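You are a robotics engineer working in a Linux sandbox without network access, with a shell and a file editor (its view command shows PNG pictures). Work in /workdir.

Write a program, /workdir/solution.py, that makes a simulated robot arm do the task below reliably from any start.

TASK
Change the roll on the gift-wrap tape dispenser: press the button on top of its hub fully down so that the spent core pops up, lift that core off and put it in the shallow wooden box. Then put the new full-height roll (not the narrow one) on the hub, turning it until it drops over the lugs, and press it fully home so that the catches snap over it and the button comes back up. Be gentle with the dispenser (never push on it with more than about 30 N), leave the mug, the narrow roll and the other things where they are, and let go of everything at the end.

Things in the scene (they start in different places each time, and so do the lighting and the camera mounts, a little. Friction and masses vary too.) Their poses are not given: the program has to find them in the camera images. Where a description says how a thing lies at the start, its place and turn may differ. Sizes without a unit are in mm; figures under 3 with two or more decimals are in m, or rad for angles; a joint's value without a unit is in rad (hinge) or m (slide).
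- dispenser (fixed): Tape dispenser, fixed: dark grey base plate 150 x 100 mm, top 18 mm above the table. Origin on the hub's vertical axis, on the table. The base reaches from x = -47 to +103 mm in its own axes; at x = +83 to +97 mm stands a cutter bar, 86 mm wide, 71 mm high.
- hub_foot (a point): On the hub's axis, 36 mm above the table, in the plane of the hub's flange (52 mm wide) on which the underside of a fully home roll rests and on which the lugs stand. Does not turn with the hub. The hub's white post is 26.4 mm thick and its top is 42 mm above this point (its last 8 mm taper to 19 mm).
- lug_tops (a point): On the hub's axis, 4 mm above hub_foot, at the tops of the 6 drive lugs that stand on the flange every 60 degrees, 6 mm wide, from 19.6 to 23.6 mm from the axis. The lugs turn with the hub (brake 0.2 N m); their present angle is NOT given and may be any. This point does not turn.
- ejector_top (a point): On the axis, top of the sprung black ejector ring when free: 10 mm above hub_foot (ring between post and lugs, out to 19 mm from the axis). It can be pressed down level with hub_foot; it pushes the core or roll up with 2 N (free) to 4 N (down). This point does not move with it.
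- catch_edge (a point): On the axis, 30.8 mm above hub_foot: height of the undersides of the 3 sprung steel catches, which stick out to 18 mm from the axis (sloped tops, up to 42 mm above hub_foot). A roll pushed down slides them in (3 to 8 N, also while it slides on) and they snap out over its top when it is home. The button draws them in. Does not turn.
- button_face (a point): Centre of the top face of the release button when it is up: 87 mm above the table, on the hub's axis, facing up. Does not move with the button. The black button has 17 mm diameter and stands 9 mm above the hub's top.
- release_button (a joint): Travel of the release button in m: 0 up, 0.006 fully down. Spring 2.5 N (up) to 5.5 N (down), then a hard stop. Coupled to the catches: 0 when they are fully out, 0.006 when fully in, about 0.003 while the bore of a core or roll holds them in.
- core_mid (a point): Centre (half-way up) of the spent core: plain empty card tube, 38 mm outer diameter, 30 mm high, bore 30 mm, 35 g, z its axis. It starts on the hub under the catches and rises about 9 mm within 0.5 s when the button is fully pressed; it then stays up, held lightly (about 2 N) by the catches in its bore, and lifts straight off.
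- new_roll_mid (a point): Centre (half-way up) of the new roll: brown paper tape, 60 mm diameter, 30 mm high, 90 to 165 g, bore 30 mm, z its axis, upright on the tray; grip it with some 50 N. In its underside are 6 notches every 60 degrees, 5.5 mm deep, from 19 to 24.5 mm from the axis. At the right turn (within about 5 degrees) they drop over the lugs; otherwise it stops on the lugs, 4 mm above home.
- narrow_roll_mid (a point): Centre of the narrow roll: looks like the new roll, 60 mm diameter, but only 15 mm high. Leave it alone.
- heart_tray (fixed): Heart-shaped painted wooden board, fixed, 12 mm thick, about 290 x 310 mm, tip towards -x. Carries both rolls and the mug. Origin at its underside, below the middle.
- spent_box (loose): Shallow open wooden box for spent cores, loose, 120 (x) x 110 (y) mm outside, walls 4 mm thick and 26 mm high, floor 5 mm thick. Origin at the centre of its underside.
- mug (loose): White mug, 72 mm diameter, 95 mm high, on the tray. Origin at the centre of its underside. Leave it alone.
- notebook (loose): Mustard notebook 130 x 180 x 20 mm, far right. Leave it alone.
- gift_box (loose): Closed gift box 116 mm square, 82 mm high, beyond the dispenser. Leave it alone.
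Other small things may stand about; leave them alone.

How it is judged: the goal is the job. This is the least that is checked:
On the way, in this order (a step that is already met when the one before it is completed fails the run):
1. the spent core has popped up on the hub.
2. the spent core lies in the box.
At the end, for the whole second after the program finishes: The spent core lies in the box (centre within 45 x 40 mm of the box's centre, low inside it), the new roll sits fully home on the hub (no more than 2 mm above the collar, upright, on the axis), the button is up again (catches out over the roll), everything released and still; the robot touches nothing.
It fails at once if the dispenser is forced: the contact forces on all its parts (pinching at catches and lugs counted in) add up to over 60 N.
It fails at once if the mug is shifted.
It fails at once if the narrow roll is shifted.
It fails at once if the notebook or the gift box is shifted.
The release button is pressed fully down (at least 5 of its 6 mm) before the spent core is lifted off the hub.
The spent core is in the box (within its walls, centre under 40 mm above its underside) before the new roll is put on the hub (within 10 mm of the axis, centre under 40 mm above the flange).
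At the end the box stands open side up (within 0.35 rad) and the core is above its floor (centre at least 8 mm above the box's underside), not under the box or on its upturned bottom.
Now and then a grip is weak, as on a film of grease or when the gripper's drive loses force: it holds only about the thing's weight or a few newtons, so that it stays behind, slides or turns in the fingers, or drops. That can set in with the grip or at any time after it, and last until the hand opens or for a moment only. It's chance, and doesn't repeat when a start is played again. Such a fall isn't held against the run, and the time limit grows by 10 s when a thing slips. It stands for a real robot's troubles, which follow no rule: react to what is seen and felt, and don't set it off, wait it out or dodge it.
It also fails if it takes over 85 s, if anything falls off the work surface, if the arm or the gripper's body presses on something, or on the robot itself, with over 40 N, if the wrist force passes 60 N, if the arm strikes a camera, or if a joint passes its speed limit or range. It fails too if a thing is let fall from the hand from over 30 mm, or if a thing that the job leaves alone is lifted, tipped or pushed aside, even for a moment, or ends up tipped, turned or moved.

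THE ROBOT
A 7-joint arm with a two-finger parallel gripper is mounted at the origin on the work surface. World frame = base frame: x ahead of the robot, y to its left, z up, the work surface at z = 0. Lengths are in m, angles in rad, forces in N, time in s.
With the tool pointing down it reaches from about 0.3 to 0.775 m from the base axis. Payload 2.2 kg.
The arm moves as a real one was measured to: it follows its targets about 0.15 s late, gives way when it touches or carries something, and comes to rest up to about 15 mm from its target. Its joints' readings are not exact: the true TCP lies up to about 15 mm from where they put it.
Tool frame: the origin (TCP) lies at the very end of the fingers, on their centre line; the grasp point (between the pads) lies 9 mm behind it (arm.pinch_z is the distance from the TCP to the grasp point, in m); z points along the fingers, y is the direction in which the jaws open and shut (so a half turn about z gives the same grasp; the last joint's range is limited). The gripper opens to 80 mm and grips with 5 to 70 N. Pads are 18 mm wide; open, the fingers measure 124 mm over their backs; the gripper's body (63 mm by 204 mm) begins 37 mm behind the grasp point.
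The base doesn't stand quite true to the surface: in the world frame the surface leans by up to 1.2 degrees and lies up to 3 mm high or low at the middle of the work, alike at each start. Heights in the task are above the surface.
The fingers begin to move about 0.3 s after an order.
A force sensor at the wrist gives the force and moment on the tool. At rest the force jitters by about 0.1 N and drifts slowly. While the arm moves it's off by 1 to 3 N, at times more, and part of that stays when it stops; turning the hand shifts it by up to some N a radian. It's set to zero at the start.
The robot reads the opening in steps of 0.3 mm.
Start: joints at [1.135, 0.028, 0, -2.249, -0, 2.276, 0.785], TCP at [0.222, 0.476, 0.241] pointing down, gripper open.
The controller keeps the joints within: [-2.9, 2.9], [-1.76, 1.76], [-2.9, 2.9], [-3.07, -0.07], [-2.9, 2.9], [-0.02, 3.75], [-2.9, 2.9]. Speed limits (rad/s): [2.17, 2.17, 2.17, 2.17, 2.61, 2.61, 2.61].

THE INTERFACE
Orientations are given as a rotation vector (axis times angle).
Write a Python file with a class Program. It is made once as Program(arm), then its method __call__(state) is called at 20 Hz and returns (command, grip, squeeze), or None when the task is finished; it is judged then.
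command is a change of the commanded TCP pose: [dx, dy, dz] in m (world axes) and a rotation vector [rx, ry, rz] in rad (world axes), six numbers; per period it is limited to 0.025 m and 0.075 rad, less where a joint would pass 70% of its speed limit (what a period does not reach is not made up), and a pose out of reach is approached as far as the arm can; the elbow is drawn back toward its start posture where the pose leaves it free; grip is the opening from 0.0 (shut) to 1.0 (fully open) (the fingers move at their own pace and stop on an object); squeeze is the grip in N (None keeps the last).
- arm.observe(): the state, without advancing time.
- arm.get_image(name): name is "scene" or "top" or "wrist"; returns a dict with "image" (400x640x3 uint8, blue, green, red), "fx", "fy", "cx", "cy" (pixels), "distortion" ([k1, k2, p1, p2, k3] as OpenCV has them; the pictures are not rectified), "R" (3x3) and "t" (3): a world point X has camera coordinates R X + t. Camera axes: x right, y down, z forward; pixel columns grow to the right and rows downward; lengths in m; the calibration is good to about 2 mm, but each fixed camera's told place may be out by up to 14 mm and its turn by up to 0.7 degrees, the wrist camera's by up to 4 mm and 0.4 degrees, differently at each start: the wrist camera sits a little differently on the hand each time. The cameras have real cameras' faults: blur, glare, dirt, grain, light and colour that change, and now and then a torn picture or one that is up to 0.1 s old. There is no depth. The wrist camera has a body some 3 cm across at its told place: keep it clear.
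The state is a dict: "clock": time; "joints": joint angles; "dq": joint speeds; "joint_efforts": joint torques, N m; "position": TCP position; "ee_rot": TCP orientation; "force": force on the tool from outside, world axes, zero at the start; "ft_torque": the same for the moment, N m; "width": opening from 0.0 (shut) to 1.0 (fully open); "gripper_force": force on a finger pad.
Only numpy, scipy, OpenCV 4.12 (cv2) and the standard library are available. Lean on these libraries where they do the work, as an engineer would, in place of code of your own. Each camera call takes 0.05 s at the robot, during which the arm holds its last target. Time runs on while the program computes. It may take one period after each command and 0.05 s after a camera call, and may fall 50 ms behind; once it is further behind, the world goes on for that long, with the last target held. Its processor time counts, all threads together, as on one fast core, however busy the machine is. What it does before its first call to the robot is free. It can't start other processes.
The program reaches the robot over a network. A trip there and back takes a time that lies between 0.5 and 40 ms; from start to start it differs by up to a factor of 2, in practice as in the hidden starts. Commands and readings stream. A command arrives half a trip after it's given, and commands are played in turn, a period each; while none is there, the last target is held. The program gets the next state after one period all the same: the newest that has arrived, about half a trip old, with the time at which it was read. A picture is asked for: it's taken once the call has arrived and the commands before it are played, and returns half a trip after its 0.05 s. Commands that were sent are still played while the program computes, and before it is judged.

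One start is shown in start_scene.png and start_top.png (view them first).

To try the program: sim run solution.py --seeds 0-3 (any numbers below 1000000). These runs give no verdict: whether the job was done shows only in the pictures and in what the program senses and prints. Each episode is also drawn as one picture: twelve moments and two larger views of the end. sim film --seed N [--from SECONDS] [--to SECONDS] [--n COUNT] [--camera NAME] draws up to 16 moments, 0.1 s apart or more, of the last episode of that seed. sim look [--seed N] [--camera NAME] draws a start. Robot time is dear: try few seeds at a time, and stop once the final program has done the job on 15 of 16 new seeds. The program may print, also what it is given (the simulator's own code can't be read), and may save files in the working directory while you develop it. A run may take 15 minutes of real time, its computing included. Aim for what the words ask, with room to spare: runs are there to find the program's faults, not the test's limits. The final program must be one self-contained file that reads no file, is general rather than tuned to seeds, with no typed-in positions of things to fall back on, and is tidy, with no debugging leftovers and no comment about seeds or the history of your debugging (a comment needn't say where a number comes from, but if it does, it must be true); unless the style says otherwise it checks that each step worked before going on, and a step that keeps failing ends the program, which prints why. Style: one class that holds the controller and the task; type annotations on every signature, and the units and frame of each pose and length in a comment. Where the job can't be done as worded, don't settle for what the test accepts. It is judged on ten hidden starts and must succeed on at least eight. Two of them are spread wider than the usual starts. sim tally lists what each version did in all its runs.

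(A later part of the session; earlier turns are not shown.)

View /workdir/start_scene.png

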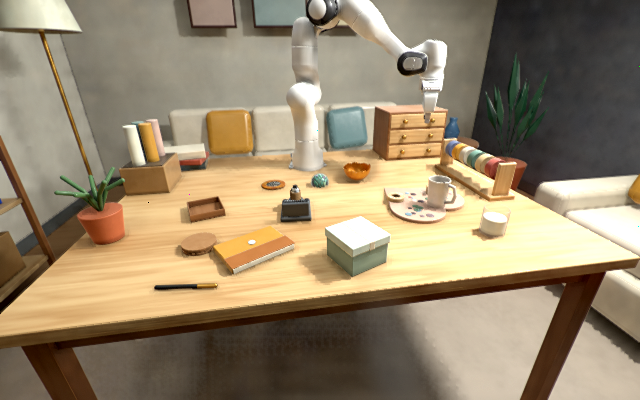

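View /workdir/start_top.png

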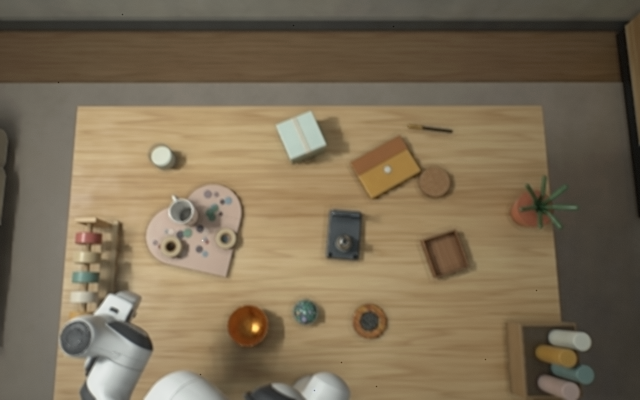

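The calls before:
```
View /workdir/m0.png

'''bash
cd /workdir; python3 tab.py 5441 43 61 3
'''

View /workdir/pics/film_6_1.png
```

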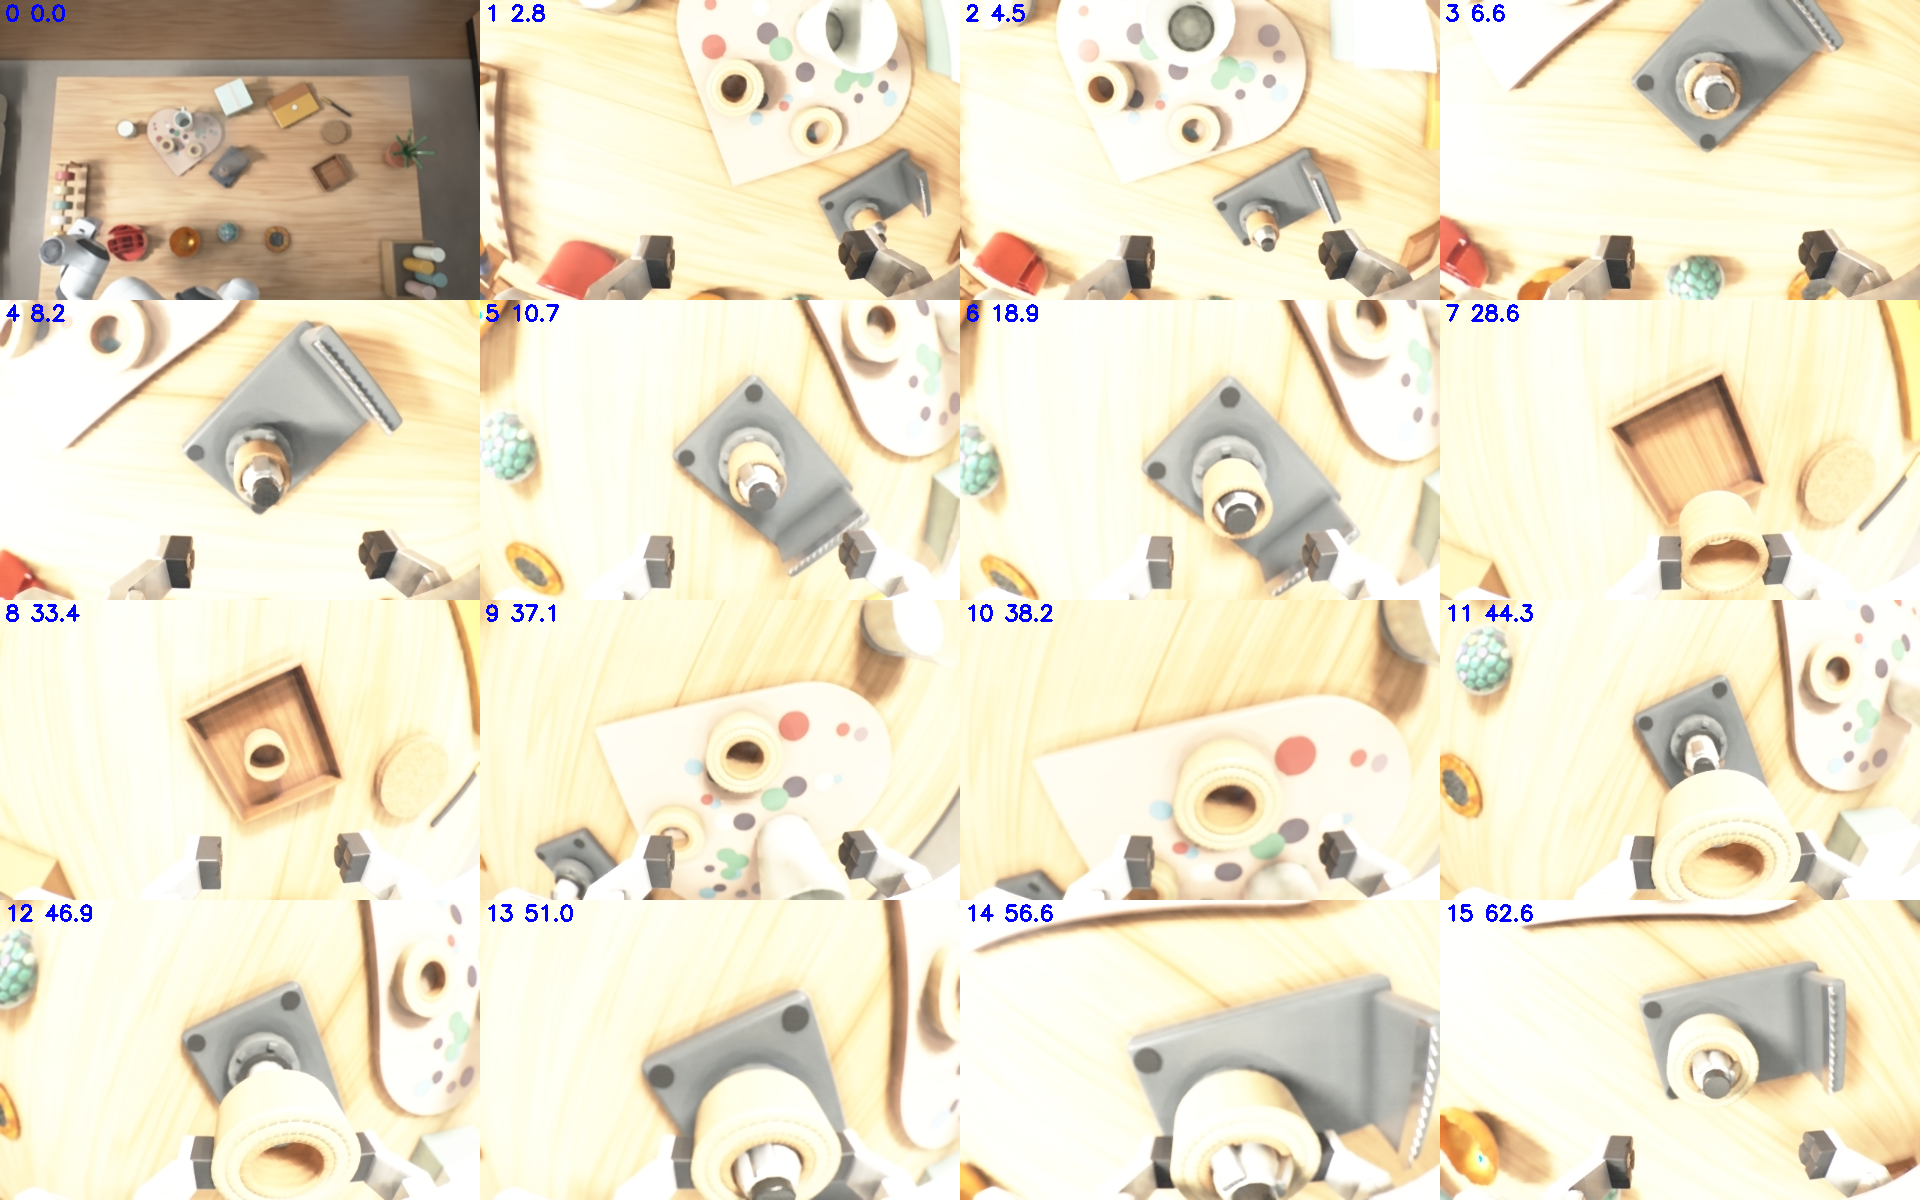

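```text
43.13 |p    0.1    0.6  141.0 |g   -0.0   -0.2  123.4 |tr  5.9  1.7 -2.9 |y   89.9  0.0  0.1  0.1 |F  -0.5   0.0  -1.1 |M    8  -11  -14 | 58.5 50
43.28 |p    0.7    0.4  126.5 |g   -0.0   -0.2  114.2 |tr  5.7  1.4 -3.0 |y   89.9 -0.0  0.2  0.1 |F  -0.1   0.0  -1.3 |M    6   -9    3 | 58.5 50
43.43 |p    1.1    0.0  114.3 |g   -0.0   -0.2  109.3 |tr  5.3  1.3 -2.1 |y   89.9 -0.0  0.2  0.1 |F  -0.3  -0.3  -1.3 |M    6  -30   -7 | 58.5 50
43.58 |p    1.5   -0.1  107.0 |g   -0.0   -0.2  108.9 |tr  4.6  1.2 -0.7 |y   89.9 -0.0  0.2  0.0 |F  -0.2  -0.0  -1.4 |M    7  -10    1 | 58.5 50
43.73 |p    1.9   -0.0  105.6 |g   -0.0   -0.2  108.9 |tr  3.9  1.2  0.8 |y   89.9 -0.0  0.1  0.0 |F   0.1  -0.1  -1.0 |M   24   -8  -15 | 58.5 50
43.88 |p    2.0    0.1  105.7 |g   -0.0   -0.2  108.9 |tr  3.0  1.0  2.2 |y   89.9  0.0  0.0  0.1 |F   0.0  -0.1  -1.2 |M   11   10    3 | 58.5 50
44.03 |p    2.0    0.1  105.7 |g   -0.0   -0.2  108.9 |tr  2.1  0.9  3.6 |y   89.9  0.0  0.0  0.1 |F  -0.1  -0.1  -1.2 |M    7    2   -6 | 58.5 50
44.18 |p    2.4    0.2  106.6 |g   -0.0   -0.2  108.9 |tr  1.1  0.7  4.8 |y   89.9  0.0 -0.1  0.0 |F  -0.0  -0.1  -1.1 |M   19   -3    3 | 58.5 50
44.33 |p    3.1    0.3  108.1 |g   -0.0   -0.2  108.9 |tr -0.2  0.5  5.4 |y   89.9  0.1 -0.2  0.0 |F  -0.0   0.1  -1.3 |M   10    1  -10 | 58.5 50
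44.48 |p    3.4    0.4  109.1 |g   -0.0   -0.2  108.9 |tr -1.8  0.2  5.4 |y   89.9  0.1 -0.4  0.0 |F   0.0  -0.1  -1.1 |M   -8  -12   -1 | 58.5 50
44.63 |p    2.2    0.2  109.0 |g   -0.0   -0.2  108.9 |tr -3.0 -0.0  5.3 |y   89.9  0.1 -0.3  0.0 |F   0.1   0.1  -1.2 |M    6   10    1 | 58.5 50
44.78 |p    0.7   -0.0  108.8 |g   -0.0   -0.2  108.9 |tr -3.5 -0.1  5.3 |y   89.9  0.1 -0.2  0.0 |F   0.1  -0.1  -1.4 |M   14    7   13 | 58.5 50
44.93 |p   -0.2   -0.1  108.9 |g   -0.0   -0.2  108.9 |tr -3.5 -0.2  5.3 |y   89.9  0.1 -0.2  0.0 |F   0.0  -0.2  -1.2 |M    1    4   -5 | 58.5 50
45.16 |p   -0.3   -0.2  109.1 |g   -0.0   -0.2  108.9 |tr -3.4 -0.2  5.3 |y   89.9  0.1 -0.2  0.0 |F   0.0  -0.2  -1.0 |M  -11   14   -5 | 58.5 50
45.31 |p   -0.3   -0.2  109.1 |g   -0.0   -0.2  105.9 |tr -3.2 -0.2  5.3 |y   89.9  0.1 -0.2  0.0 |F  -0.0  -0.1  -0.1 |M   -2  -20    4 | 58.5 50
45.46 |p   -0.8   -0.2  108.7 |g   -0.0   -0.2  102.9 |tr -3.0 -0.2  5.3 |y   89.9  0.1 -0.1  0.0 |F   0.0   0.1   0.1 |M    6  -13   10 | 58.5 50
45.61 |p   -2.3   -0.5  107.7 |g   -0.0   -0.2   99.9 |tr -2.2 -0.2  5.3 |y   89.9  0.1  0.0  0.0 |F   0.2  -0.2   0.2 |M    2   -8    1 | 58.5 50
45.76 |p   -3.5   -0.6  106.7 |g   -0.0   -0.2   96.9 |tr -0.7  0.0  5.3 |y   89.9  0.1  0.2  0.0 |F  -0.1  -0.2   0.1 |M   11   -9    7 | 58.5 50
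45.91 |p   -4.4   -0.8  104.4 |g   -0.0   -0.2   93.9 |tr  1.1  0.3  5.3 |y   89.9  0.0  0.4  0.0 |F  -0.2   0.0  -0.1 |M    8   -0   -1 | 58.5 50
46.06 |p   -4.3   -0.8  101.3 |g   -0.0   -0.2   90.9 |tr  3.1  0.5  5.3 |y   89.9  0.0  0.4  0.0 |F  -0.1   0.3   0.0 |M    6  -40   -9 | 58.5 50
46.21 |p   -3.6   -0.7   98.1 |g   -0.0   -0.2   87.9 |tr  4.8  0.8  5.3 |y   89.9  0.0  0.2  0.0 |F  -0.1   0.0  -0.1 |M   -0   -2   -2 | 58.5 50
46.36 |p   -2.1   -0.5   95.3 |g   -0.0   -0.2   84.9 |tr  6.0  0.9  5.3 |y   89.9  0.0  0.1  0.0 |F  -0.0   0.2  -0.2 |M    2  -16   -1 | 58.5 50
46.51 |p   -0.5   -0.3   92.4 |g   -0.0   -0.2   81.9 |tr  6.5  1.0  5.3 |y   89.9  0.0  0.0  0.0 |F  -0.3   0.2   0.3 |M    5  -26    3 | 58.5 50
46.66 |p    0.5   -0.2   89.2 |g   -0.0   -0.2   78.9 |tr  6.4  1.0  5.3 |y   89.9  0.0  0.0  0.0 |F  -0.3  -0.1   0.2 |M  -86  -17   11 | 58.5 50
46.81 |p    0.6   -0.8   86.8 |g   -0.0   -0.2   75.9 |tr  6.1  1.1  5.3 |y   89.9  0.0  0.1 -0.0 |F  -0.9  -0.5   2.3 |M -114  236   -7 | 58.5 50
46.96 |p    0.5   -0.7   85.4 |g   -0.0   -0.2   72.9 |tr  5.9  1.4  5.3 |y   89.9  0.0  0.1 -0.0 |F  -1.3  -0.4   3.1 |M -205  260   -8 | 58.5 50
47.11 |p    0.5   -0.6   83.0 |g   -0.0   -0.2   69.9 |tr  5.7  1.5  5.3 |y   89.9  0.0  0.0 -0.0 |F  -1.0  -0.7   3.4 |M -230  246   -4 | 58.5 50
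47.26 |p    0.3   -0.7   79.2 |g   -0.0   -0.2   66.9 |tr  5.5  1.7  5.3 |y   89.9  0.0  0.0 -0.0 |F  -0.0  -0.7   1.3 |M -204  -21   -4 | 58.5 50
47.41 |p    0.2   -0.6   74.8 |g   -0.0   -0.2   63.9 |tr  5.4  1.9  5.3 |y   89.9  0.0 -0.0  0.0 |F   0.4  -1.3   1.2 |M -258  -43    7 | 58.5 50
47.56 |p    0.2   -0.6   71.8 |g   -0.0   -0.3   60.9 |tr  5.3  2.1  5.3 |y   89.9 -0.0 -0.1  0.0 |F   0.6  -1.1   0.9 |M -274  -49  -14 | 58.5 50
47.71 |p    0.2   -0.6   69.2 |g   -0.0   -0.3   57.9 |tr  5.2  2.3  5.3 |y   89.9 -0.0 -0.1  0.0 |F   0.2  -1.1   0.9 |M -300  -63   11 | 58.5 50
47.86 |p    0.1   -0.5   66.3 |g   -0.0   -0.3   54.9 |tr  5.1  2.4  5.3 |y   89.9 -0.0 -0.1  0.0 |F   0.4  -1.1   1.2 |M -286  -84   -4 | 58.5 50
48.01 |p    0.1   -0.5   63.3 |g   -0.0   -0.3   51.9 |tr  5.0  2.5  5.3 |y   89.9 -0.0 -0.1  0.0 |F   0.6  -1.3   1.4 |M -300  -82   10 | 58.5 50
48.16 |p    0.1   -0.5   60.6 |g   -0.0   -0.5   48.9 |tr  5.0  2.6  5.3 |y   89.9 -0.0 -0.0  0.0 |F  -0.3  -1.6   3.0 |M -284  103   28 | 58.5 50
48.31 |p    0.1   -0.5   59.1 |g   -0.0   -0.5   45.9 |tr  4.9  2.6  5.3 |y   89.9 -0.0 -0.0  0.0 |F  -0.4  -1.5   3.5 |M -309   94   17 | 58.5 50
48.46 |p    0.0   -0.5   57.0 |g   -0.0   -0.6   42.9 |tr  4.9  2.7  5.3 |y   89.9 -0.0 -0.1  0.0 |F  -0.4  -1.5   4.2 |M -303  107   12 | 58.5 50
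48.61 |p    0.1   -0.5   55.4 |g   -0.3   -0.7   41.5 |tr  4.8  2.6  5.3 |y   89.9 -0.0 -0.1  0.0 |F  -3.3  -2.0  10.8 |M -367  807   15 | 58.5 50
48.76 |p    0.1   -0.5   55.4 |g   -0.6   -0.8   40.4 |tr  4.7  2.6  5.3 |y   89.9  0.0 -0.1  0.0 |F  -3.3  -1.8  10.6 |M -339  836    7 | 58.5 50
48.91 |p    0.1   -0.5   55.4 |g   -0.9   -0.9   39.5 |tr  4.5  2.4  5.3 |y   89.9  0.0 -0.1  0.0 |F  -3.1  -1.7  11.1 |M -319  838   31 | 58.5 50
49.06 |p    0.1   -0.5   55.3 |g   -1.2   -1.0   38.8 |tr  4.2  2.3  5.3 |y   89.9  0.0 -0.1  0.0 |F  -3.1  -1.7  12.1 |M -280  817   32 | 58.5 50
49.21 |p    0.1   -0.5   55.3 |g   -1.4   -1.1   38.6 |tr  3.7  2.1  0.4 |y   89.9  0.0 -0.1  0.0 |F  -3.1  -1.6  12.8 |M -275  804   22 | 58.5 50
49.42 |p    0.0   -0.5   54.9 |g   -1.7   -1.1   40.3 |tr  3.1  1.8 -2.1 |y   89.9  0.0 -0.1  0.0 |F  -5.3  -1.9  21.4 |M -309 1373   29 | 58.5 50
49.58 |p    0.0   -0.5   54.9 |g   -2.3   -1.3   43.3 |tr  2.4  1.5 -2.1 |y   89.9  0.0 -0.1  0.0 |F  -5.2  -1.7  20.9 |M -269 1320   24 | 58.5 50
49.73 |p    0.0   -0.5   54.9 |g   -3.0   -1.4   46.3 |tr  1.5  1.2 -2.1 |y   89.9  0.0 -0.1  0.0 |F  -5.3  -1.6  20.8 |M -245 1325   33 | 58.5 50
49.88 |p    0.0   -0.5   55.0 |g   -3.5   -1.4   49.2 |tr  0.4  0.9 -2.1 |y   89.9  0.0 -0.1 -0.0 |F  -4.0  -1.4  18.0 |M -190 1004   24 | 58.5 50
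50.02 |p   -0.0   -0.6   55.1 |g   -3.8   -1.4   51.2 |tr -1.0  0.5 -2.1 |y   89.9  0.0 -0.1 -0.0 |F  -2.0  -0.8  14.5 |M -108  544   10 | 58.5 50
50.17 |p   -0.1   -0.6   55.2 |g   -3.8   -1.4   52.3 |tr -2.6  0.1 -2.1 |y   87.9  0.0 -0.1  2.0 |F  -0.2  -0.5  11.9 |M  -26  140   -6 | 58.5 50
50.33 |p   -0.2   -0.6   55.3 |g   -3.8   -1.4   52.8 |tr -4.3 -0.2 -2.1 |y   84.9  0.1 -0.2  5.0 |F   1.0   0.3  10.4 |M  145 -141   -2 | 58.5 50
50.48 |p   -0.4   -0.7   55.3 |g   -3.7   -1.4   53.1 |tr -5.8 -0.6 -2.1 |y   81.9  0.1 -0.3  6.7 |F   2.3   0.3   9.7 |M  169 -374   81 | 58.5 50
50.62 |p   -0.9   -0.8   55.0 |g   -3.4   -1.4   53.0 |tr -7.2 -0.9 -2.1 |y   78.9  0.2 -0.3  7.0 |F   3.4   1.6   8.0 |M  350 -595   35 | 58.5 50
50.77 |p   -1.6   -0.8   54.5 |g   -2.9   -1.3   52.0 |tr -8.1 -1.1 -2.1 |y   75.9  0.3 -0.3  7.1 |F   4.9   1.6   3.9 |M  415 -1085   -8 | 58.5 50
50.92 |p   -2.0   -0.6   54.3 |g   -2.1   -1.1   50.5 |tr -8.7 -1.4 -2.1 |y   72.9  0.3 -0.4  7.1 |F   6.2   2.1   3.7 |M  417 -1243   33 | 58.5 50
51.08 |p   -2.1   -0.6   54.2 |g   -1.4   -0.9   48.8 |tr -9.0 -1.7 -2.1 |y   69.9  0.3 -0.4  7.1 |F   6.0   2.1   3.4 |M  444 -1288   25 | 58.5 50
51.23 |p   -2.1   -0.6   53.9 |g   -0.7   -0.7   47.3 |tr -8.9 -1.9 -2.1 |y   66.9  0.2 -0.5  7.2 |F   6.1   2.3   4.2 |M  483 -1335   53 | 58.5 50
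51.38 |p   -1.8   -0.6   53.6 |g    0.1   -0.5   46.2 |tr -8.6 -2.0 -2.1 |y   63.9  0.1 -0.6  7.3 |F   6.4   2.3   5.9 |M  468 -1344  199 | 58.5 50
51.52 |p   -1.8   -0.5   53.5 |g    0.9   -0.4   45.5 |tr -8.0 -2.1 -2.1 |y   60.9  0.1 -0.6  7.5 |F   6.0   1.6   6.9 |M  488 -1252  197 | 58.5 50
51.67 |p   -1.8   -0.4   53.3 |g    1.5   -0.2   45.0 |tr -7.0 -2.1 -2.1 |y   57.9  0.1 -0.5  7.5 |F   4.7   1.9   7.4 |M  488 -968  204 | 58.5 50
51.83 |p   -1.8   -0.5   52.5 |g    1.9   -0.0   44.3 |tr -5.7 -2.0 -2.1 |y   54.8  0.1 -0.5  7.5 |F   4.6   1.8   4.9 |M  487 -1037  192 | 58.5 50
51.98 |p   -1.5   -0.3   51.6 |g    2.0    0.1   44.7 |tr -4.3 -1.9 -2.1 |y   51.8  0.1 -0.4  7.5 |F  -0.5   1.5  10.7 |M  473  202  205 | 58.5 50
52.12 |p   -1.5   -0.2   51.7 |g    2.0    0.1   45.0 |tr -2.7 -1.8 -2.1 |y   48.8  0.1 -0.4  7.5 |F  -1.2   1.4   9.9 |M  481  402  194 | 58.5 50
52.27 |p   -1.5   -0.1   51.7 |g    1.9    0.1   45.3 |tr -1.1 -1.7 -2.1 |y   45.8  0.1 -0.4  7.5 |F  -2.4   1.4   9.8 |M  495  623  203 | 58.5 50
52.42 |p   -1.5    0.0   51.7 |g    1.6    0.2   45.7 |tr  0.4 -1.7 -2.1 |y   42.8  0.0 -0.4  7.5 |F  -3.2   1.5  10.0 |M  488  831  206 | 58.5 50
52.58 |p   -1.4    0.0   51.7 |g    1.1    0.3   46.0 |tr  1.9 -1.6 -2.1 |y   39.8  0.0 -0.1  7.6 |F  -4.5   1.1  10.1 |M  466  987  203 | 58.5 50
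52.73 |p   -1.3    0.1   51.7 |g    0.5    0.3   46.3 |tr  3.1 -1.5 -2.1 |y   36.8 -0.0  0.1  7.6 |F  -5.2   1.2   9.9 |M  440 1088  220 | 58.5 50
52.88 |p   -1.2    0.1   51.7 |g   -0.1    0.4   46.5 |tr  4.1 -1.5 -2.1 |y   33.8 -0.0  0.2  7.6 |F  -5.6   1.7  10.0 |M  468 1166  211 | 58.5 50
53.02 |p   -1.3    0.2   51.7 |g   -0.8    0.4   46.8 |tr  4.8 -1.4 -2.1 |y   30.8 -0.0  0.2  7.6 |F  -5.8   1.3   9.6 |M  413 1186  211 | 58.5 50
53.17 |p   -1.3    0.3   51.7 |g   -1.5    0.4   46.9 |tr  5.3 -1.3 -2.1 |y   27.8 -0.0  0.2  7.6 |F  -5.5   1.1   9.4 |M  430 1207  215 | 58.5 50
53.33 |p   -1.3    0.4   51.7 |g   -2.3    0.4   47.1 |tr  5.4 -1.3 -2.1 |y   24.8 -0.0  0.2  7.6 |F  -6.4   0.7   9.9 |M  380 1290  214 | 58.5 50
53.48 |p   -1.3    0.5   51.7 |g   -3.1    0.5   47.3 |tr  5.2 -1.3 -2.1 |y   21.8 -0.1  0.2  7.6 |F  -6.6   1.1   9.7 |M  382 1319  209 | 58.5 50
53.62 |p   -1.4    0.5   51.7 |g   -3.9    0.5   47.5 |tr  4.7 -1.3 -2.1 |y   18.8 -0.1  0.2  7.6 |F  -6.4   0.7   9.4 |M  358 1330  228 | 58.5 50
53.77 |p   -1.4    0.6   51.7 |g   -4.7    0.5   47.7 |tr  3.8 -1.4 -2.1 |y   15.7 -0.1  0.2  7.6 |F  -6.2   1.0   9.5 |M  344 1247  200 | 58.5 50
53.92 |p   -1.6    0.7   51.7 |g   -5.3    0.5   47.8 |tr  2.6 -1.5 -2.1 |y   12.7 -0.1  0.2  7.6 |F  -4.8   0.9   9.4 |M  357  944  194 | 58.5 50
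54.08 |p   -1.7    0.8   51.7 |g   -5.8    0.5   47.8 |tr  1.1 -1.6 -2.1 |y    9.7 -0.1  0.3  7.6 |F  -3.3   0.9   9.0 |M  412  633  209 | 58.5 50
54.23 |p   -1.8    0.9   51.7 |g   -5.8    0.5   47.8 |tr -0.5 -1.8 -3.8 |y    9.7 -0.1  0.3  4.6 |F  -2.0   1.6   9.1 |M  449  280  188 | 58.5 50
54.38 |p   -2.0    0.9   51.6 |g   -5.8    0.5   47.8 |tr -2.2 -2.0 -5.5 |y    9.7 -0.1  0.3  2.4 |F  -0.3   1.9   9.7 |M  577  -31  196 | 58.5 50
54.52 |p   -2.1    0.9   51.5 |g   -5.8    0.5   47.8 |tr -3.9 -2.2 -7.2 |y    9.7 -0.1  0.3  1.2 |F   0.9   2.8  10.6 |M  741 -297  204 | 58.5 50
54.67 |p   -2.2    0.9   51.4 |g   -5.8    0.5   47.8 |tr -5.5 -2.4 -8.8 |y    9.7 -0.1  0.2  0.4 |F   1.1   3.2  13.3 |M  849 -296  195 | 58.5 50
54.83 |p   -2.2    1.0   51.3 |g   -5.8    0.5   47.8 |tr -7.1 -2.6 -10.4 |y    9.7 -0.1 -0.0 -0.0 |F   0.7   2.4  17.5 |M  745 -182  193 | 58.5 50
54.98 |p   -2.3    1.1   51.2 |g   -5.8    0.5   47.8 |tr -8.7 -2.8 -11.9 |y    9.7 -0.1 -0.3 -0.2 |F   1.6   2.1  18.7 |M  650 -355  206 | 58.5 50
55.12 |p   -2.4    1.1   51.2 |g   -5.8    0.5   47.8 |tr -10.3 -3.1 -13.4 |y    9.7 -0.0 -0.6 -0.3 |F   2.3   1.9  20.2 |M  590 -520  207 | 58.5 50
55.27 |p   -2.4    1.1   51.1 |g   -5.8    0.5   47.8 |tr -11.8 -3.4 -14.9 |y    9.7  0.1 -0.7 -0.3 |F   3.1   2.2  21.4 |M  564 -677  204 | 58.5 50
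55.50 |p   -2.5    1.1   51.0 |g   -5.4    0.7   49.1 |tr -13.3 -3.7 -14.9 |y   12.0  0.2 -0.8 -2.7 |F   3.7   2.0  22.4 |M  469 -843  198 | 58.5 50
55.65 |p   -2.5    1.1   51.1 |g   -4.8    0.7   50.2 |tr -14.7 -3.9 -14.9 |y   12.0  0.3 -0.8 -2.7 |F   4.6   1.2  21.2 |M  205 -1014  143 | 58.5 50
55.80 |p   -2.6    1.0   51.1 |g   -4.2    0.7   50.9 |tr -15.9 -4.1 -14.9 |y   12.0  0.3 -0.8 -2.5 |F   5.1   1.4  20.0 |M  273 -1156   93 | 58.5 50
55.95 |p   -2.7    1.0   51.1 |g   -3.6    0.8   51.3 |tr -16.8 -4.2 -14.9 |y   12.0  0.3 -0.8 -2.3 |F   5.3   1.7  19.2 |M  343 -1176   45 | 58.5 50
56.10 |p   -2.7    1.0   51.1 |g   -3.0    0.9   51.6 |tr -17.4 -4.4 -14.9 |y   12.0  0.2 -0.8 -2.1 |F   5.1   1.7  19.1 |M  394 -1126    6 | 58.5 50
56.25 |p   -2.7    1.0   51.1 |g   -2.4    1.0   51.9 |tr -17.7 -4.4 -14.9 |y   12.0  0.2 -0.8 -2.0 |F   4.7   1.7  19.0 |M  412 -1047  -15 | 58.5 50
56.40 |p   -2.7    1.0   51.1 |g   -1.9    1.2   52.3 |tr -17.8 -4.5 -14.9 |y   12.0  0.2 -0.8 -1.8 |F   4.1   1.8  19.1 |M  433 -930  -31 | 58.5 50
56.55 |p   -2.7    1.0   51.1 |g   -1.5    1.2   52.6 |tr -17.6 -4.4 -14.9 |y   12.0  0.2 -0.8 -1.7 |F   3.8   1.6  18.9 |M  400 -819  -45 | 58.5 50
56.70 |p   -2.7    1.0   51.2 |g   -1.1    1.3   52.8 |tr -17.1 -4.3 -14.9 |y   12.0  0.2 -0.8 -1.6 |F   3.4   1.7  18.8 |M  430 -741  -71 | 58.5 50
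56.85 |p   -2.7    1.0   51.2 |g   -0.8    1.4   53.0 |tr -16.6 -4.2 -14.9 |y   12.0  0.1 -0.8 -1.4 |F   2.8   1.6  18.7 |M  412 -663  -63 | 58.5 50
57.00 |p   -2.6    1.0   51.2 |g   -0.5    1.5   56.0 |tr -15.8 -4.0 -14.9 |y   12.0  0.1 -0.8 -1.4 |F   2.9   1.3  18.4 |M  412 -621  -79 | 58.5 50
57.15 |p   -2.7    1.0   51.3 |g   -0.2    1.6   59.0 |tr -14.9 -3.8 -14.9 |y   12.0  0.0 -0.8 -1.3 |F   3.7   1.5  14.8 |M  465 -799  -60 | 58.5 50
57.30 |p   -2.7    1.0   51.4 |g    0.3    1.6   62.0 |tr -13.9 -3.5 -14.9 |y   12.0 -0.0 -0.8 -1.3 |F   4.2   1.5  11.6 |M  423 -917  -32 | 58.5 50
57.45 |p   -2.7    0.9   51.6 |g    0.7    1.7   65.0 |tr -12.7 -3.2 -14.9 |y   12.0 -0.1 -0.5 -1.2 |F   3.8   1.3   8.6 |M  396 -886    3 | 58.5 50
57.60 |p   -2.8    0.9   51.7 |g    1.1    1.7   68.0 |tr -11.3 -2.9 -14.9 |y   12.0 -0.1 -0.2 -1.1 |F   3.3   1.1   5.5 |M  350 -838   39 | 58.5 50
57.75 |p   -2.8    0.8   51.9 |g    1.4    1.7   71.0 |tr -9.6 -2.5 -14.9 |y   12.0 -0.2  0.1 -1.1 |F   2.9   1.0   2.7 |M  278 -749   46 | 58.5 50
57.90 |p   -2.6    0.8   52.4 |g    1.5    1.7   74.0 |tr -7.9 -2.1 -14.9 |y   12.0 -0.2  0.4 -1.1 |F   1.2   0.7   2.6 |M  191 -421   34 | 58.5 50
58.05 |p   -2.5    0.7   52.8 |g    1.8    1.7   76.0 |tr -6.1 -1.6 -14.9 |y   12.0 -0.2  0.6 -1.1 |F   2.7   0.7  -4.7 |M  197 -802   28 | 58.5 50
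58.20 |p   -2.5    0.7   53.0 |g    2.0    1.7   76.9 |tr -4.2 -1.2 -14.9 |y   12.0 -0.2  0.8 -1.1 |F   2.4   0.5  -7.7 |M  143 -750   16 | 58.5 50
58.35 |p   -2.4    0.7   53.1 |g    2.1    1.7   77.3 |tr -2.3 -0.7 -14.9 |y   12.0 -0.2  0.8 -1.1 |F   1.7   0.3  -9.1 |M   74 -613   32 | 58.5 50
58.50 |p   -2.3    0.7   53.1 |g    2.1    1.7   77.5 |tr -0.4 -0.3 -14.9 |y   12.0 -0.2  0.8 -1.1 |F   0.6   0.0  -9.5 |M   13 -391   45 | 58.5 50
58.65 |p   -2.2    0.8   53.1 |g    2.1    1.7   77.7 |tr  1.6  0.1 -14.9 |y   12.0 -0.2  0.8 -1.1 |F  -0.6  -0.4  -9.3 |M  -46 -127   43 | 58.5 50
58.80 |p   -2.1    0.8   53.1 |g    2.1    1.7   77.9 |tr  3.5  0.6 -14.9 |y   12.0 -0.1  0.8 -1.1 |F  -1.8  -0.6  -9.1 |M -120  141   22 | 58.5 50
58.95 |p   -2.0    0.8   53.2 |g    1.8    1.7   76.2 |tr  5.4  1.0 -14.9 |y   12.0 -0.1  0.8 -1.1 |F  -2.9  -0.9  -8.9 |M -184  415   39 | 58.5 50
59.10 |p   -1.8    0.8   53.1 |g    1.5    1.7   73.8 |tr  7.2  1.4 -14.9 |y   12.0 -0.1  0.8 -1.1 |F  -3.9  -1.3  -7.1 |M -232  575   14 | 58.5 50
59.25 |p   -1.1    1.1   53.0 |g    1.0    1.7   72.2 |tr  8.6  1.7 -14.9 |y   12.0 -0.1  0.8 -1.2 |F  -4.5  -1.2  -4.5 |M -273  751   31 | 58.5 50
59.40 |p   -0.8    1.1   52.9 |g    0.4    1.6   71.2 |tr  9.6  2.0 -14.9 |y   12.0 -0.1  0.8 -1.1 |F  -5.1  -1.5  -2.8 |M -306  887   49 | 58.5 50
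59.55 |p   -0.8    1.2   52.9 |g   -0.3    1.5   70.5 |tr 10.3  2.2 -14.9 |y   12.0 -0.1  0.8 -1.1 |F  -5.2  -1.7  -1.9 |M -314  933   57 | 58.5 50
59.70 |p   -0.8    1.2   52.8 |g   -0.5    1.5   70.3 |tr 10.7  2.4 -9.5 |y   12.0 -0.1  0.8 -1.1 |F  -4.9  -1.7  -1.6 |M -324  883   63 | 58.5 50
59.85 |p   -0.6    1.2   52.9 |g   -0.5    1.5   70.3 |tr 10.8  2.6 -1.6 |y   12.0 -0.1  0.8 -1.0 |F  -5.9  -2.0  -3.1 |M -384 1079   68 | 58.5 50
60.00 |p   -0.0    1.4   53.3 |g   -0.5    1.5   70.3 |tr 10.8  2.7  6.1 |y   12.0 -0.2  0.7 -0.9 |F  -2.5  -0.7  -1.3 |M  -50  205   21 | 59.5  0
60.15 |p   12.8    5.0   66.1 |g   -0.5    1.5   70.3 |tr  6.8  1.6 10.2 |y   12.0  0.2 -1.2 -0.7 |F   0.2   0.4   1.2 |M   86  -93   -6 | 72.5  0
60.30 |p   15.8    5.8   75.7 |g   -0.5    1.5   87.6 |tr -0.5 -0.3  8.9 |y   12.0  0.4 -2.0 -0.6 |F   0.3  -0.0   1.9 |M   58  -44   -3 | 79.5  0
60.45 |p   10.5    4.0   80.0 |g   -0.5    1.5  116.5 |tr -0.5 -0.3  8.9 |y   12.0  0.3 -1.5 -0.6 |F  -1.4  -1.3  -0.5 |M    3   86   -1 | 80.1  0
60.60 |p   10.1    3.9  101.0 |g   -0.5    1.5  125.0 |tr -2.1 -0.7  9.9 |y   12.0  0.3 -1.3 -0.4 |F  -1.2  -0.9   0.9 |M   33   21   -6 | 80.1  0
60.75 |p    9.3    4.2  130.1 |g   -0.5    1.5  125.0 |tr -6.8 -1.9 10.0 |y   12.0  0.5 -1.4 -0.4 |F  -0.3   0.8   3.5 |M   60  -80  -17 | 80.1  0
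60.90 |p    1.2    2.5  137.3 |g   -0.5    1.5  125.0 |tr -8.9 -2.7  4.7 |y   12.0  0.5 -0.9 -0.3 |F  -0.8  -0.0   2.2 |M   24   13    8 | 80.1  0
```

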